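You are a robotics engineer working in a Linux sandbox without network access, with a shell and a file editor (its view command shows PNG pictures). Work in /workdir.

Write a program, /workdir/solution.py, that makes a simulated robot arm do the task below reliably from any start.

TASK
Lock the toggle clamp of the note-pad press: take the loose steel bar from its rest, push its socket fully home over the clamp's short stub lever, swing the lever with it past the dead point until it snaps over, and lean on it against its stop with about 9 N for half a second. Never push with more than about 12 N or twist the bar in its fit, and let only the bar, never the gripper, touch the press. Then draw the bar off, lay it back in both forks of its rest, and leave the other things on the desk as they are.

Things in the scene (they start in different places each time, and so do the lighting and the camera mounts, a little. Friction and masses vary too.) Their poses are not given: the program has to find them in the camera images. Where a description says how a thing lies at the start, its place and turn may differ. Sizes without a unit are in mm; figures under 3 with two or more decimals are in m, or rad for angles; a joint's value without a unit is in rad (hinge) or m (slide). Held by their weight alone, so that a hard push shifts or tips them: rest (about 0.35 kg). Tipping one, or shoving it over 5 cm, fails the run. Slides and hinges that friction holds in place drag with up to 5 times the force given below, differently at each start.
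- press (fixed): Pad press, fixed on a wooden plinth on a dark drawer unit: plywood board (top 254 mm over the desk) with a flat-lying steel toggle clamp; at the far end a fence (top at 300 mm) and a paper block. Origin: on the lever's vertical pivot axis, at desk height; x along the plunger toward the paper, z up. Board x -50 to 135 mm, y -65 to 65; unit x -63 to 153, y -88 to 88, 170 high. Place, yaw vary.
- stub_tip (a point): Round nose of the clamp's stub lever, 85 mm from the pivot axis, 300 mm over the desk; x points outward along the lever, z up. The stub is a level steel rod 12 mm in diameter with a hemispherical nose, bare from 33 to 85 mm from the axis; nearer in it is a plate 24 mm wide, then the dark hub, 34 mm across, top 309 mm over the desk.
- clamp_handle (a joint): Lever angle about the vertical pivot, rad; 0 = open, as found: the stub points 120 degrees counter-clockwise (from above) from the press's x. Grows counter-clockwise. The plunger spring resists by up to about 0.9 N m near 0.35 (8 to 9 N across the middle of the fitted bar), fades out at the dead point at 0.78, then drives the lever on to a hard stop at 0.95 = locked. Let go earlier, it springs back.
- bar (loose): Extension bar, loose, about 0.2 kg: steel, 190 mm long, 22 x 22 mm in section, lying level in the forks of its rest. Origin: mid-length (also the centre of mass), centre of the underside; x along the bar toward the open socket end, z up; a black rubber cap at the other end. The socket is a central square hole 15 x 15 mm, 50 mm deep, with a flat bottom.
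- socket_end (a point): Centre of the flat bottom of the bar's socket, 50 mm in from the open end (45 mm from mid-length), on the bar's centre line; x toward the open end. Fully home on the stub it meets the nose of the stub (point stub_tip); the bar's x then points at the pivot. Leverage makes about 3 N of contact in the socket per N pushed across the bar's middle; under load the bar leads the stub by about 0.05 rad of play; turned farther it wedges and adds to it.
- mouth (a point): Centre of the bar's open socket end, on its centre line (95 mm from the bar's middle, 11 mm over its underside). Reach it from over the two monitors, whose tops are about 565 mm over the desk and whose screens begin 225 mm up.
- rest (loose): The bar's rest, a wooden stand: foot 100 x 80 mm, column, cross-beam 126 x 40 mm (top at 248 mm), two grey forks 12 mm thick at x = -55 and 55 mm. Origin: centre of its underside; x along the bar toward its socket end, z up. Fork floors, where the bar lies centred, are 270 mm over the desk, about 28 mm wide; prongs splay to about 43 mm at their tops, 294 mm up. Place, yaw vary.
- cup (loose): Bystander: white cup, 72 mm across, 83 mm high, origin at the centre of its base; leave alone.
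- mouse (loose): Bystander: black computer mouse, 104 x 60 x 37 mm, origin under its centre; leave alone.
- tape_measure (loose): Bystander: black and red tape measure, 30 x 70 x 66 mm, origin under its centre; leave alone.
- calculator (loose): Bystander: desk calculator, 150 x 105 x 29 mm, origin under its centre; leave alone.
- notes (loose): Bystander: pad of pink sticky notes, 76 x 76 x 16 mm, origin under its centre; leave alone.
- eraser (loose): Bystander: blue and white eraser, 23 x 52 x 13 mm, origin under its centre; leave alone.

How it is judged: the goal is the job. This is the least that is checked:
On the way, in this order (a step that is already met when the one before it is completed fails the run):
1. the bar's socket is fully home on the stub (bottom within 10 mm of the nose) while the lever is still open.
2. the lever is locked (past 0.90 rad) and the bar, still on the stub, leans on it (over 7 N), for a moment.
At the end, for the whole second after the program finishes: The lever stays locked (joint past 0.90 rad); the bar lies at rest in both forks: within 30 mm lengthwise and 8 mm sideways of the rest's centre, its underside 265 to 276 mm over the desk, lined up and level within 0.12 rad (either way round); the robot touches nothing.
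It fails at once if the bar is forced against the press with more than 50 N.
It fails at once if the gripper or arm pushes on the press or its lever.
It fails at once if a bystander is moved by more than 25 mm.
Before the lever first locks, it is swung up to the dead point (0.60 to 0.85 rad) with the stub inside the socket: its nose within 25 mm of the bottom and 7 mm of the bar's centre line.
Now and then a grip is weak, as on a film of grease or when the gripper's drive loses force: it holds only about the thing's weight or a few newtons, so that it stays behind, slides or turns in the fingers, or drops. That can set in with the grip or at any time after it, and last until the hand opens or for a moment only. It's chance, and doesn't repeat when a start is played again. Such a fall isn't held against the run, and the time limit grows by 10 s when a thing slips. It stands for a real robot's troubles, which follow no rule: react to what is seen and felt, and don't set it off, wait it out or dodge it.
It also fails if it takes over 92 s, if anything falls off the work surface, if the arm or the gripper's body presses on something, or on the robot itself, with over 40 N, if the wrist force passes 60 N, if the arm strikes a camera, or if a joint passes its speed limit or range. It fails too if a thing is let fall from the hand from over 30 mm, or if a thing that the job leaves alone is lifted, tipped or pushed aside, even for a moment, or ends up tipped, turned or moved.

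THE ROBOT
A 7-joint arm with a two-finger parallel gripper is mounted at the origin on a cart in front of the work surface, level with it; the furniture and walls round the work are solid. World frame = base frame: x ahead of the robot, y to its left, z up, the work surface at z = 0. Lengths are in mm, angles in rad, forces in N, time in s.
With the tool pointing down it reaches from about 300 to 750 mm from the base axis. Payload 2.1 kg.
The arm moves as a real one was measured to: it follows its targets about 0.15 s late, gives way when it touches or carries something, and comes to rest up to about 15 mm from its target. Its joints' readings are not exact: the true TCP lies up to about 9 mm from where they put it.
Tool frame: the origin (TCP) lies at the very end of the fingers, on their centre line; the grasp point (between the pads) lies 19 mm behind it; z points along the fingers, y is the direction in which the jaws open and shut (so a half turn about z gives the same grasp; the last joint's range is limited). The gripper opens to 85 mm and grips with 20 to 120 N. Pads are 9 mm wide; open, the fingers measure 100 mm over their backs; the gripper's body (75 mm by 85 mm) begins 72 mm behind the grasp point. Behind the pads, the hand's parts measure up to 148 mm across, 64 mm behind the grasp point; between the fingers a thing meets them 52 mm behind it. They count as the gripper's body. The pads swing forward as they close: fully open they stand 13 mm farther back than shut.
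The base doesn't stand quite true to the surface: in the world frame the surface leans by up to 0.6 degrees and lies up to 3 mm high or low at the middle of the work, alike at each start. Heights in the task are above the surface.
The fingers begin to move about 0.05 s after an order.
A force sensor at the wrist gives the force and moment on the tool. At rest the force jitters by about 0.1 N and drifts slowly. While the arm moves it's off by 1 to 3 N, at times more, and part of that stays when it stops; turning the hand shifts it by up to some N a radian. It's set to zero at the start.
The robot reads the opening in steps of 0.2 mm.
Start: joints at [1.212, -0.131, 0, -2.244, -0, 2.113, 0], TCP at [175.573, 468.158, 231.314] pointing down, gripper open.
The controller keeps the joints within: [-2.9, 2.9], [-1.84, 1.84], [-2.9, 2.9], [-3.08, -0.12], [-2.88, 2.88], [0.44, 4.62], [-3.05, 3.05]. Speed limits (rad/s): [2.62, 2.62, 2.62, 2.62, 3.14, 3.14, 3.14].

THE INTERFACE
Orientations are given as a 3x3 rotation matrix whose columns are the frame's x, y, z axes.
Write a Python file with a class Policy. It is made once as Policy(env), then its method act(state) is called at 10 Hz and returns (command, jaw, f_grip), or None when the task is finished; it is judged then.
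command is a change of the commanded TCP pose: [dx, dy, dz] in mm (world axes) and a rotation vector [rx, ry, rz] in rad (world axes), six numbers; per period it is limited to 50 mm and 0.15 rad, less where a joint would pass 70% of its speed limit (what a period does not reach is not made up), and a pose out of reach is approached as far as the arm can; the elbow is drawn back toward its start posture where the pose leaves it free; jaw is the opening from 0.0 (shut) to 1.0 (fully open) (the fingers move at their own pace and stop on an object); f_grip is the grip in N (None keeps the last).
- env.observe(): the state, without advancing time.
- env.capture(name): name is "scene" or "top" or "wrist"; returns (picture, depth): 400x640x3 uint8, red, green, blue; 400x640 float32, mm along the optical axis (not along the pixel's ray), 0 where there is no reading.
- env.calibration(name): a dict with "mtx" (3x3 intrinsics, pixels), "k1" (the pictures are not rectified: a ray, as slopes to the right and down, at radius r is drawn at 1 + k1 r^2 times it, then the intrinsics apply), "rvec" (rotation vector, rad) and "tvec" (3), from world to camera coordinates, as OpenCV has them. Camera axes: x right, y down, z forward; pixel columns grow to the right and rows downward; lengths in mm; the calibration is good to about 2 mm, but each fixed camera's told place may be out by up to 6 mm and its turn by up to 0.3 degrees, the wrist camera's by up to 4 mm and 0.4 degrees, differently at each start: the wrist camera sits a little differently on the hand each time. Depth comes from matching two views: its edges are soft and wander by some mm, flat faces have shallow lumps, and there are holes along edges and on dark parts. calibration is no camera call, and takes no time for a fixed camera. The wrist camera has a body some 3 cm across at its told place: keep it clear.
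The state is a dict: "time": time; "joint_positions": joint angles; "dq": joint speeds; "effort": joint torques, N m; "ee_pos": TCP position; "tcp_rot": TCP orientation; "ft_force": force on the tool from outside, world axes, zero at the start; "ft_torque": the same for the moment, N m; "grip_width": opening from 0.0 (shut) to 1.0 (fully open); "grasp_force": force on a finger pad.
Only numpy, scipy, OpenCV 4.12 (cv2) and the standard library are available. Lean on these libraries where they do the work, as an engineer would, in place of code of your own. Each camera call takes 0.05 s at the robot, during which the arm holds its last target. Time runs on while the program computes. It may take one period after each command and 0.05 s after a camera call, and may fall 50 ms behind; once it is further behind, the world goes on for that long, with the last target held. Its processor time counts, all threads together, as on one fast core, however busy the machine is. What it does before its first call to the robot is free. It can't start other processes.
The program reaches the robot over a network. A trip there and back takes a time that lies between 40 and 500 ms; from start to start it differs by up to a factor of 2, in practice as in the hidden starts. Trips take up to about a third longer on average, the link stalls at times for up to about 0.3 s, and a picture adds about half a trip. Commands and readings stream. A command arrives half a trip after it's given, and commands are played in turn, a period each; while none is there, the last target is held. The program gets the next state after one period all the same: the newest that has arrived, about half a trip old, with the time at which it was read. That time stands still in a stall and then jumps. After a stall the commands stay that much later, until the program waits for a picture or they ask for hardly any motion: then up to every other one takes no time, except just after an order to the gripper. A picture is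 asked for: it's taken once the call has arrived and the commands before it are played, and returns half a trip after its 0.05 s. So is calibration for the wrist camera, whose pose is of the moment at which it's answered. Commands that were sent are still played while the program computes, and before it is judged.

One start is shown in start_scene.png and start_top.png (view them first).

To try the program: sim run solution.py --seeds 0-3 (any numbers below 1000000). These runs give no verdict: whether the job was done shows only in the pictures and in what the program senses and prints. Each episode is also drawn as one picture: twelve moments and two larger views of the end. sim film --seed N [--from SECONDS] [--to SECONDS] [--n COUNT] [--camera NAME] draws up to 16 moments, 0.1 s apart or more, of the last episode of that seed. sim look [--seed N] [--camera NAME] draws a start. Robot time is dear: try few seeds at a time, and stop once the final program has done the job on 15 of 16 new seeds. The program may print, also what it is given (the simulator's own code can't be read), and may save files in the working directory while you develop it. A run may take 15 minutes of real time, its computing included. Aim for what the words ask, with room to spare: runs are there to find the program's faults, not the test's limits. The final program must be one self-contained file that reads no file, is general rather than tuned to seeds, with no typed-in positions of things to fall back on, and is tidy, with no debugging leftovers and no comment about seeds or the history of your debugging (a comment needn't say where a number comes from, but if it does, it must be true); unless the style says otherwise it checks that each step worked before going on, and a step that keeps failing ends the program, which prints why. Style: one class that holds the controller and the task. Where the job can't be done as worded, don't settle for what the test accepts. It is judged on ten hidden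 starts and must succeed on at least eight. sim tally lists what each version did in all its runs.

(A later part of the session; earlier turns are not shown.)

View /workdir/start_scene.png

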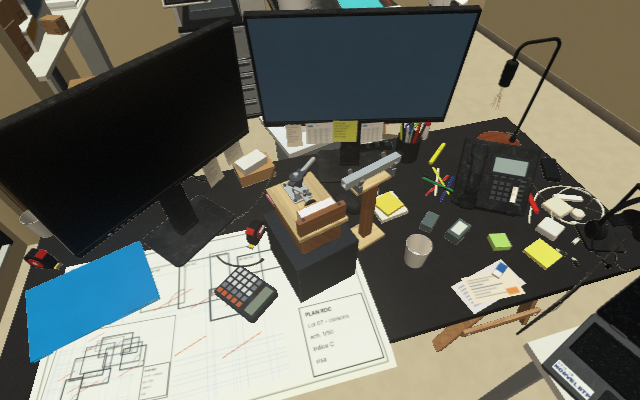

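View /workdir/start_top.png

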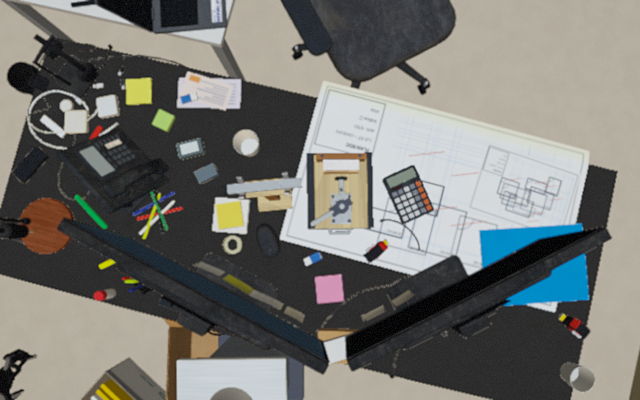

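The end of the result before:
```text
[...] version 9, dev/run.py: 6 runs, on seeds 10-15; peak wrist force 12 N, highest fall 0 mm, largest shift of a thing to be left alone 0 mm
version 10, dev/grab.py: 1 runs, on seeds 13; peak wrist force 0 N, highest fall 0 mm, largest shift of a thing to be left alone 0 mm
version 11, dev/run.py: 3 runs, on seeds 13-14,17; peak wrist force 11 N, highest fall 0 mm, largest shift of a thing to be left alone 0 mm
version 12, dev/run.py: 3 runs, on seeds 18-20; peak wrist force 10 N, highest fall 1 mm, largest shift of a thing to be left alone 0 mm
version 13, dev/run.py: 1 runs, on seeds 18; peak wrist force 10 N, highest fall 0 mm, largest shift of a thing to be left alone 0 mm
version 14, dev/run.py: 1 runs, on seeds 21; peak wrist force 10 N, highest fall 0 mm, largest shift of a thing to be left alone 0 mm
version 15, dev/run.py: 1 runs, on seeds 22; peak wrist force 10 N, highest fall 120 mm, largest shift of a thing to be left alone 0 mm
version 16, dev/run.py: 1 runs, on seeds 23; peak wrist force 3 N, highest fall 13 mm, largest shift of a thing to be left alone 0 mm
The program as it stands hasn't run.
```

```bash
cd /workdir && ls -lt data | head -30; cat dev/sv.py dev/show.py; python3 dev/sumr.py 8
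```

```text
total 516112
-rw-r--r-- 1 agent agent 28683107 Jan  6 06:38 s310907.pkl
-rw-r--r-- 1 agent agent   296417 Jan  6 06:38 r310907.pkl
-rw-r--r-- 1 agent agent 34061135 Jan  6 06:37 s280144.pkl
-rw-r--r-- 1 agent agent   419390 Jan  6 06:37 r280144.pkl
-rw-r--r-- 1 agent agent 30475783 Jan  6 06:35 s294280.pkl
-rw-r--r-- 1 agent agent   405595 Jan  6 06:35 r294280.pkl
-rw-r--r-- 1 agent agent 34061135 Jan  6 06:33 s250386.pkl
-rw-r--r-- 1 agent agent   546910 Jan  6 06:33 r250386.pkl
-rw-r--r-- 1 agent agent 39439163 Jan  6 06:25 s285656.pkl
-rw-r--r-- 1 agent agent   577296 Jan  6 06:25 r285656.pkl
-rw-r--r-- 1 agent agent 34061135 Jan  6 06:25 s260021.pkl
-rw-r--r-- 1 agent agent   469584 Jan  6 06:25 r260021.pkl
-rw-r--r-- 1 agent agent 34061135 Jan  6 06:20 s256195.pkl
-rw-r--r-- 1 agent agent   470584 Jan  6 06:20 r256195.pkl
-rw-r--r-- 1 agent agent 34061135 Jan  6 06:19 s249718.pkl
-rw-r--r-- 1 agent agent   485108 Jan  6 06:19 r249718.pkl
-rw-r--r-- 1 agent agent 34061135 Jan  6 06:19 s252347.pkl
-rw-r--r-- 1 agent agent   459278 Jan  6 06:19 r252347.pkl
-rw-r--r-- 1 agent agent  1793215 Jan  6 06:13 t249718.pkl
-rw-r--r-- 1 agent agent 39439163 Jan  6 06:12 s259049.pkl
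-rw-r--r-- 1 agent agent   532968 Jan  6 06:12 r259049.pkl
-rw-r--r-- 1 agent agent 39439163 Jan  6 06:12 s291833.pkl
-rw-r--r-- 1 agent agent   496437 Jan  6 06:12 r291833.pkl
-rw-r--r-- 1 agent agent 34061135 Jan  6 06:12 s276753.pkl
-rw-r--r-- 1 agent agent   456213 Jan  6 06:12 r276753.pkl
-rw-r--r-- 1 agent agent 34061135 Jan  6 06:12 s275543.pkl
-rw-r--r-- 1 agent agent   455155 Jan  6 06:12 r275543.pkl
-rw-r--r-- 1 agent agent   366917 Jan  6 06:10 r259450.pkl
-rw-r--r-- 1 agent agent   514996 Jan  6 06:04 r264428.pkl
import sys,pickle,glob;sys.path.insert(0,'/workdir')
from solution import *
from u import hmap
name=sys.argv[1];S=pickle.load(open(f'/workdir/data/s{name}.pkl','rb'))
print([(i,s[0],round(s[1]['time'],1),s[4][-25:]) for i,s in enumerate(S)])
rows=[]
for i in map(int,sys.argv[2:]):
    n,st,im,d,ph=S[i];h=hmap(d,120,320) if n=='wrist' else hmap(-d,-1300,-1150);h[d==0]=0;rows.append(np.hstack([im[...,::-1],h]))
cv2.imwrite('/workdir/pics/a.png',np.vstack(rows))
import sys,pickle,glob,os;sys.path.insert(0,'/workdir');sys.path.insert(0,'/workdir/dev')
from solution import *
from kin import clear2
np.set_printoptions(precision=2,suppress=True,linewidth=200,floatmode='fixed')
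f=sys.argv[1] if len(sys.argv)>1 and sys.argv[1]!='-' else None
f='/workdir/data/r%s.pkl'%f if f else max(glob.glob('/workdir/data/r*.pkl'),key=os.path.getmtime)
d=pickle.load(open(f,'rb'));L=d['log']
if len(sys.argv)<=2:
    i=0
    while i<len(L):
        j=i
        while j<len(L) and L[j]['ph']==L[i]['ph']:j+=1
        S=L[i:j];print('%5.1f %-52s n=%2d maxF %4.1f Mz %.2f clr'%(S[0]['st']['time'],S[0]['ph'],j-i,max(np.linalg.norm(l['F']) for l in S),max(abs(l['M'][2]) for l in S)),np.min([clear2(l['st']['joint_positions']) for l in S],0).astype(int))
        i=j
else:
    a,b=map(float,sys.argv[2:4]);k=int(sys.argv[4]) if len(sys.argv)>4 else 1
    for l in [l for l in L if a<=l['st']['time']<=b][::k]:
        s='%5.1f %-10s'%(l['st']['time'],l['ph'].split('/')[-1][:10])
        if l['lr']:
            ang,gap=l['lr'];line=l['lever']@pose(yaw=ang)@pose((130,0,0),np.pi)
            if gap>75 or abs(ang)>1.3 or 'take/' in l['ph'] or 'rest' in l['ph']: line=d['rest'];m=within(line,l['bar'][:3,3])
            else: m=within(l['lever']@pose(yaw=ang if ang>.06 else 0)@pose((130,0,0),np.pi),(l['bar']@[95,0,0,1])[:3])
            R=line[:3,:3];s+=' a %.3f g %5.1f m %s r %s F %s M %s'%(ang,gap,m,twist(l['bar'],line)[3:]@R*100,l['F']@R,l['M']@R)
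            if l['u'] is not None: s+=' u %s'%(l['u'][:3]@R)
        else: s+=' %s %s'%(l['st']['ee_pos'],l['F'])
        print(s,'w %.1f gf %.0f'%(l['st']['grip_width']*85,l['st']['grasp_force']))
249718 T50 piv [ 616. -334.] 1.94 rest [ 595. -160.  286.] -1.56 clr [ 7. 36. 52.] | on: side 2.1 gap -0.3 | sw 9.5s pk 7.8 lean 8.6 |F| 9.1 ang 1.02 gap 4.4 Mz 0.32/-0.26 S 42 | off 1.3
256195 T48 piv [ 639. -369.] 1.96 rest [ 597. -154.  287.] -1.32 clr [ 8. 52. 83.] | on: side 0.9 gap -0.8 | sw 10.2s pk 7.5 lean 8.6 |F| 9.1 ang 1.04 gap 6.1 Mz 0.29/-0.27 S 42 | off 1.8
260021 T48 piv [ 572. -324.] 1.88 rest [ 588. -137.  284.] -1.35 clr [-8. -4.  6.] | on: side 0.9 gap -0.0 | sw 10.5s pk 8.7 lean 8.6 |F| 9.0 ang 1.01 gap 2.7 Mz 0.35/0.08 S 33 | off 1.3
285656 T59 piv [ 610. -309.] 2.01 rest [ 683. -133.  287.] -1.18 clr [-5. 24. 40.] | on: side 2.4 gap -1.3 | sw 10.9s pk 9.0 lean 8.6 |F| 9.4 ang 1.01 gap 4.8 Mz 0.34/-0.00 S 32 | off 1.5
250386 T56 piv [ 534. -331.] 1.89 rest [ 655. -171.  288.] -1.33 clr [ 3. 20. 35.] | on: side 1.9 gap -0.7 | sw 10.7s pk 9.0 lean 8.8 |F| 9.3 ang 1.00 gap 4.1 Mz 0.40/0.03 S 34 | off 2.4
294280 T42 piv [ 663. -245.] 1.89 rest [699. -65. 287.] -1.51 clr [ -4.  55. 110.] | on: side 0.5 gap -0.4 | sw 10.5s pk 8.6 lean 8.8 |F| 9.6 ang 1.03 gap 1.2 Mz 0.20/0.07 S 30
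280144 T43 piv [ 617. -368.] 2.05 rest [ 640. -115.  283.] -1.23 clr [ 4. 64. 89.] | on: side 0.8 gap 0.2 | sw 12.6s pk 10.1 lean 8.7 |F| 10.4 ang 1.00 gap 1.8 Mz 0.40/0.11 S 37 | off 3.3
310907 T31 piv [ 558. -314.] 1.91 rest [ 630. -147.  288.] -1.47 clr [ 8. 57. 75.] | on: side 2.9 gap -5.8
```

```bash
cd /workdir && cat > dev/xs.py <<'E'
import sys,pickle;sys.path.insert(0,'/workdir')
from solution import *
import matplotlib
E
python3 -c "import matplotlib" ; cat > dev/off.py <<'E'
import sys,pickle,glob,os;sys.path.insert(0,'/workdir')
from solution import *
class Env:
    def __init__(s,name):
        s.d=pickle.load(open(f'/workdir/data/r{name}.pkl','rb'));s.S=pickle.load(open(f'/workdir/data/s{name}.pkl','rb'));s.i=0;s.st=s.S[0][1]
    def observe(s): return s.st
    def calibration(s,n): return s.d['cals'][n]
    def capture(s,n):
        x=s.S[s.i];s.st=x[1];s.i+=s.auto;return x[2],x[3]
def load(name):
    e=Env(name);e.auto=1;p=Policy(e);p.calibrate();e.auto=0;return e,p
E
cat > dev/xs.py <<'E'
from off import *
ims=[]
for name in sys.argv[1:]:
    e,p=load(name);e.i=len(e.S)-1
    pts=within(p.held,p.wrist_cloud()[0])
    row=[]
    im=np.full((400,400,3),255,np.uint8)
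    m=(pts[:,0]>-90)&(pts[:,0]<-30)&(abs(pts[:,1])<40)
    for x,y,z in pts[m][::2]: cv2.circle(im,(int(200+5*y),int(200-5*z)),0,(int((x+90)*4),0,255-int((x+90)*4)),-1)
    row.append(im)
    im=np.full((400,800,3),255,np.uint8)
    for x,y,z in pts[abs(pts[:,1])<6][::2]: cv2.circle(im,(int(600+4*x),int(200-4*z)),0,(0,0,0),-1)
    row.append(im);row.append(e.S[-1][2][...,::-1]);ims.append(np.hstack(row))
cv2.imwrite('/workdir/pics/a.png',np.vstack(ims))
E
cd dev && python3 xs.py 294280 310907
```

View /workdir/pics/a.png

```text
Traceback (most recent call last):
  File "<string>", line 1, in <module>
    import matplotlib
ModuleNotFoundError: No module named 'matplotlib'
```

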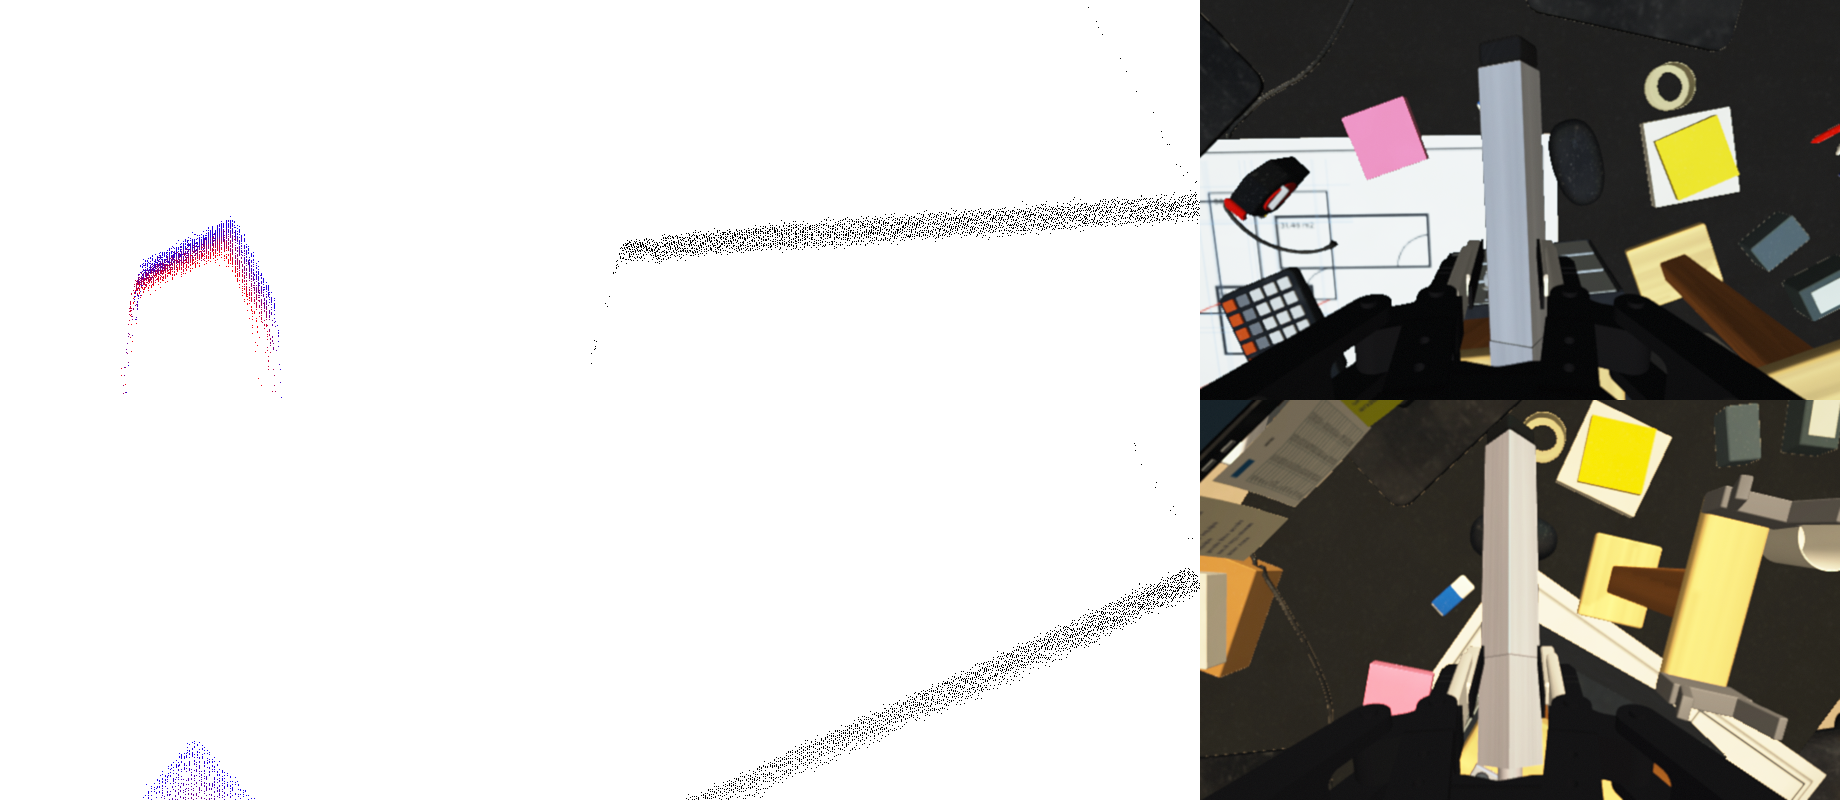

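```bash
cd /workdir && python3 dev/show.py 294280 30 43 4; python3 dev/show.py 285656
```

```text
 30.1 swing      a 0.192 g   0.1 m [95.09  4.08 -0.23] r [0.50 0.32 4.29] F [-0.56  4.48 -1.42] M [ 0.09  0.13 -0.12] u [ 0.39 -2.00 -0.14] w 17.2 gf 101
 30.5 swing      a 0.242 g   0.0 m [95.21  4.17 -0.37] r [0.57 0.19 4.39] F [-0.94  4.94 -0.73] M [ 0.14  0.14 -0.15] u [ 0.31 -2.00 -0.01] w 17.2 gf 101
 30.9 swing      a 0.289 g  -0.0 m [95.28  4.24 -0.41] r [0.61 0.08 4.47] F [-1.40  5.56 -0.76] M [ 0.17  0.14 -0.17] u [ 0.22 -2.00 -0.01] w 17.2 gf 101
 31.3 swing      a 0.335 g  -0.1 m [95.41  4.22 -0.46] r [ 0.63 -0.03  4.44] F [-1.96  6.33 -0.65] M [ 0.15  0.10 -0.18] u [ 0.11 -2.00  0.00] w 17.2 gf 101
 31.7 swing      a 0.382 g  -0.2 m [95.49  4.14 -0.43] r [ 0.61 -0.16  4.36] F [-1.56  6.81 -0.35] M [ 0.19  0.27 -0.15] u [ 0.19 -2.00  0.00] w 17.2 gf 101
 32.1 swing      a 0.433 g  -0.4 m [95.60  3.95 -0.56] r [ 0.56 -0.27  4.16] F [-2.62  7.40 -0.75] M [ 0.08  0.08 -0.11] u [-0.02 -2.00 -0.01] w 17.2 gf 101
 32.5 swing      a 0.491 g  -0.5 m [95.75  3.57 -1.01] r [ 0.32 -0.40  3.76] F [-3.04  7.12  0.11] M [ 0.24 -0.06  0.05] u [-0.11 -2.00  0.00] w 23.8 gf 4
 32.9 swing      a 0.541 g  -0.6 m [95.90  4.72 -0.99] r [ 0.46 -0.49  4.97] F [-2.71  7.38  0.20] M [0.14 0.01 0.05] u [-0.04 -2.00  0.00] w 24.0 gf 4
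 33.3 swing      a 0.617 g  -0.5 m [95.73  3.60 -1.34] r [-0.07 -0.16  3.79] F [-2.29  6.80  0.15] M [ 0.05 -0.05  0.06] u [ 0.04 -2.00  0.00] w 24.0 gf 3
 33.7 swing      a 0.704 g  -0.5 m [95.53  1.58 -1.46] r [-0.30 -0.00  1.66] F [-1.12  4.82 -0.11] M [0.17 0.11 0.05] u [ 0.18 -1.00  0.00] w 24.0 gf 3
 34.1 swing      a 0.774 g  -0.2 m [95.28 -0.45 -1.67] r [-0.44  0.05 -0.47] F [-1.60  3.62  0.28] M [ 0.04 -0.16  0.06] u [ 0.08 -1.00  0.04] w 24.0 gf 2
 34.5 swing      a 0.830 g  -0.5 m [95.63 -2.43 -1.16] r [-0.40 -0.04 -2.56] F [0.38 1.36 0.80] M [0.24 0.10 0.01] u [ 0.48 -1.00  0.02] w 24.0 gf 1
 34.9 swing      a 0.883 g  -0.7 m [95.95 -4.31  0.19] r [-0.31 -0.25 -4.54] F [-0.95  0.08  1.16] M [ 0.26 -0.12  0.03] u [ 0.03 -1.20  0.09] w 24.0 gf 1
 35.3 swing      a 0.942 g   0.3 m [95.57 -7.84  0.74] r [-0.48 -0.32 -8.26] F [ 0.56 -0.53  2.73] M [ 0.31  0.09 -0.01] u [ 0.33 -1.20  0.41] w 24.0 gf 0
 35.7 swing      a 0.972 g   1.2 m [95.16 -9.58  1.15] r [ -0.29  -0.39 -10.10] F [-0.02  0.08  2.03] M [ 0.28 -0.08  0.02] u [ 0.22 -1.20  0.27] w 24.0 gf 0
 36.1 swing      a 1.001 g   0.1 m [95.61 -6.47  2.75] r [ 0.53 -0.60 -6.82] F [-0.56 -0.08  1.32] M [ 0.41 -0.20  0.00] u [ 0.11 -1.20 -0.08] w 24.0 gf 0
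 36.5 swing      a 1.006 g  -0.1 m [95.60 -4.71  3.43] r [ 0.82 -0.49 -4.96] F [0.31 2.07 1.39] M [ 0.21 -0.07  0.02] u [ 0.28 -1.20 -0.31] w 24.0 gf 1
 36.9 swing      a 1.011 g  -0.3 m [95.79 -4.98  2.42] r [ 0.69  0.25 -5.24] F [-0.37  4.07  2.80] M [ 0.25 -0.07  0.04] u [ 0.15 -1.20  0.07] w 24.0 gf 2
 37.3 swing      a 1.017 g  -0.3 m [95.77 -5.14  2.41] r [ 0.71  0.31 -5.42] F [-0.40  5.85  2.60] M [ 0.33 -0.09  0.05] u [ 0.11 -0.88  0.01] w 24.0 gf 3
 37.7 swing      a 1.022 g  -0.2 m [95.72 -5.33  2.49] r [ 0.61  0.31 -5.62] F [-0.34  7.52  2.49] M [ 0.27 -0.09  0.07] u [ 0.06 -0.24 -0.03] w 24.0 gf 4
 38.1 swing      a 1.024 g  -0.2 m [95.68 -5.47  2.52] r [ 0.50  0.32 -5.76] F [-0.22  8.42  2.85] M [ 0.32 -0.10  0.08] u [ 0.07 -0.08  0.03] w 24.0 gf 4
 38.5 swing      a 1.026 g  -0.1 m [95.61 -5.63  2.48] r [ 0.42  0.34 -5.93] F [-0.06  9.14  2.65] M [ 0.28 -0.06  0.10] u [ 0.08  0.07 -0.00] w 24.0 gf 5
 38.9 ease_to    a 1.025 g  -0.1 m [95.60 -5.51  2.41] r [ 0.34  0.36 -5.81] F [-0.02  8.82  2.65] M [ 0.30 -0.06  0.07] u [-0.03  1.35  0.19] w 24.0 gf 5
 39.3 ease_to    a 1.018 g  -0.5 m [95.86 -4.13  2.41] r [-0.56  0.48 -4.35] F [0.37 5.55 2.07] M [0.35 0.02 0.04] u [0.12 1.29 0.25] w 24.0 gf 3
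 39.7 ease_to    a 1.013 g  -0.4 m [95.91 -5.36  2.38] r [-0.85  0.49 -5.64] F [-1.93  3.77  1.11] M [ 0.37 -0.08  0.05] u [-0.48  0.95  0.16] w 24.0 gf 2
 40.1 ease_to    a 1.010 g  -0.3 m [95.95 -5.77  3.16] r [-0.96  0.37 -6.07] F [-1.57  3.38  0.16] M [0.29 0.02 0.06] u [-0.40  0.75 -0.09] w 24.0 gf 2
 40.5 ease_to    a 1.008 g  -0.0 m [95.90 -5.54  5.36] r [-0.99  0.06 -5.83] F [0.16 2.62 1.07] M [ 0.35 -0.12  0.02] u [0.04 0.67 0.90] w 24.0 gf 1
 40.9 ease_to    a 1.008 g   0.1 m [95.79 -5.44  5.87] r [-0.99 -0.01 -5.73] F [0.22 2.22 1.43] M [ 0.33 -0.01  0.02] u [0.06 0.55 0.13] w 24.0 gf 1
 41.3 ease_to    a 1.005 g   0.1 m [95.84 -5.21  6.27] r [-0.84 -0.09 -5.48] F [-0.13  0.85  2.01] M [ 0.31 -0.06  0.01] u [-0.03  0.30 -0.07] w 24.0 gf 0
 41.7 halt       a 1.002 g   0.1 m [95.90 -5.18  6.44] r [-0.50 -0.16 -5.45] F [-0.10  0.17  1.94] M [ 0.29 -0.04  0.01] u [0.00 0.00 0.00] w 24.0 gf 0
  0.0 cross_monitors/move                                  n=59 maxF 10.6 Mz 0.24 clr [ 60 142 135]
  6.4 find_stub/settle                                     n= 1 maxF  9.6 Mz 0.25 clr [ 55 142 167]
  6.5 find_stub/settle/halt                                n=10 maxF 10.3 Mz 0.30 clr [ 50 139 170]
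  7.5 find_stub/move                                       n= 7 maxF  0.9 Mz 0.22 clr [ 50 138 153]
  8.5 find_stub/settle                                     n= 3 maxF  0.8 Mz 0.19 clr [ 54 104 123]
  8.8 find_stub/settle/halt                                n= 4 maxF  0.7 Mz 0.19 clr [ 49  93 117]
  9.2 find_bar/move                                        n=15 maxF  1.3 Mz 0.19 clr [ 26  91 117]
 11.0 find_bar/settle                                      n= 1 maxF  0.6 Mz 0.19 clr [ 21 146 208]
 11.1 find_bar/settle/halt                                 n= 5 maxF  0.6 Mz 0.19 clr [ 12 150 213]
 11.6 take_and_fit/take/grip/halt                          n= 2 maxF  0.5 Mz 0.20 clr [ 12 157 219]
 11.9 take_and_fit/take/grip/move                          n=16 maxF  0.8 Mz 0.20 clr [ -3 145 219]
 13.7 take_and_fit/take/grip/settle                        n=18 maxF  0.6 Mz 0.19 clr [ -3 142 216]
 15.5 take_and_fit/take/grip/settle/halt                   n= 4 maxF  0.4 Mz 0.18 clr [ -5 143 217]
 15.9 take_and_fit/take/grip/wait                          n= 7 maxF  2.1 Mz 0.20 clr [ -5 144 219]
 16.6 take_and_fit/take/move                               n= 5 maxF  2.9 Mz 0.20 clr [ -4 145 220]
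 17.2 take_and_fit/take/wait                               n= 1 maxF  2.4 Mz 0.18 clr [ -4 145 220]
 17.3 take_and_fit/take/move                               n= 9 maxF  3.3 Mz 0.20 clr [ -2 145 217]
 18.4 take_and_fit/take/wait                               n= 1 maxF  2.1 Mz 0.18 clr [ 13 150 216]
 18.5 take_and_fit/move                                    n=18 maxF  3.3 Mz 0.23 clr [10 39 73]
 20.4 take_and_fit/settle                                  n= 6 maxF  3.2 Mz 0.20 clr [ 4 30 72]
 21.0 take_and_fit/settle/halt                             n= 5 maxF  2.6 Mz 0.19 clr [ 6 32 76]
 21.5 take_and_fit/seat/push_on/settle                     n= 8 maxF  2.7 Mz 0.18 clr [ 7 36 82]
 22.5 take_and_fit/seat/push_on/settle/halt                n= 3 maxF  2.5 Mz 0.19 clr [14 48 86]
 22.8 take_and_fit/seat/push_on                            n=49 maxF  3.2 Mz 0.03 clr [15 50 87]
 27.7 take_and_fit/seat/regrip/grip/release                n= 3 maxF  4.9 Mz 0.02 clr [ 24 100 136]
 28.1 take_and_fit/seat/regrip/grip/halt                   n= 2 maxF  3.0 Mz 0.04 clr [ 25 102 138]
 28.3 take_and_fit/seat/regrip/grip/move                   n= 8 maxF  3.0 Mz 0.02 clr [ 18  89 134]
 29.3 take_and_fit/seat/regrip/grip/settle                 n=25 maxF  3.1 Mz 0.01 clr [  3  56 113]
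 31.8 take_and_fit/seat/regrip/grip/settle/halt            n= 3 maxF  2.7 Mz 0.02 clr [  6  62 119]
 32.1 take_and_fit/seat/regrip/grip/wait                   n= 7 maxF  4.6 Mz 0.02 clr [  6  62 119]
 32.8 take_and_fit/seat/push_on                            n= 9 maxF  3.3 Mz 0.04 clr [  7  62 119]
 33.8 lock/swing                                           n=109 maxF  9.4 Mz 0.34 clr [14 74 94]
 44.9 lock/ease_to                                         n=30 maxF  9.2 Mz 0.23 clr [ 14  78 101]
 47.9 lock/ease_to/halt                                    n= 3 maxF  2.0 Mz 0.07 clr [ 15  80 101]
 48.2 draw_off/slide_off                                   n=25 maxF  1.5 Mz 0.15 clr [ 2 29 49]
 51.0 put_back/return_to_rest/move                         n=33 maxF  1.5 Mz 0.05 clr [ 0 24 40]
 54.4 put_back/return_to_rest/lay_down/move                n=11 maxF  1.3 Mz 0.03 clr [ -5 150 217]
 55.6 put_back/return_to_rest/lay_down/settle              n= 2 maxF  0.6 Mz 0.00 clr [ -4 145 221]
 55.9 put_back/return_to_rest/lay_down/settle/halt         n= 5 maxF  0.6 Mz 0.01 clr [ -2 141 215]
 56.4 put_back/return_to_rest/lay_down                     n=11 maxF  0.7 Mz 0.02 clr [ -3 141 215]
 57.5 put_back/return_to_rest/lay_down/release             n= 3 maxF  2.7 Mz 0.01 clr [ -4 142 217]
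 57.8 put_back/move                                        n= 9 maxF  3.0 Mz 0.05 clr [ -4 142 218]
 58.6 put_back/halt                                        n= 8 maxF  3.2 Mz 0.02 clr [ 16 150 215]
 59.5 end                                                  n= 1 maxF  2.5 Mz 0.02 clr [ 16 155 218]
```

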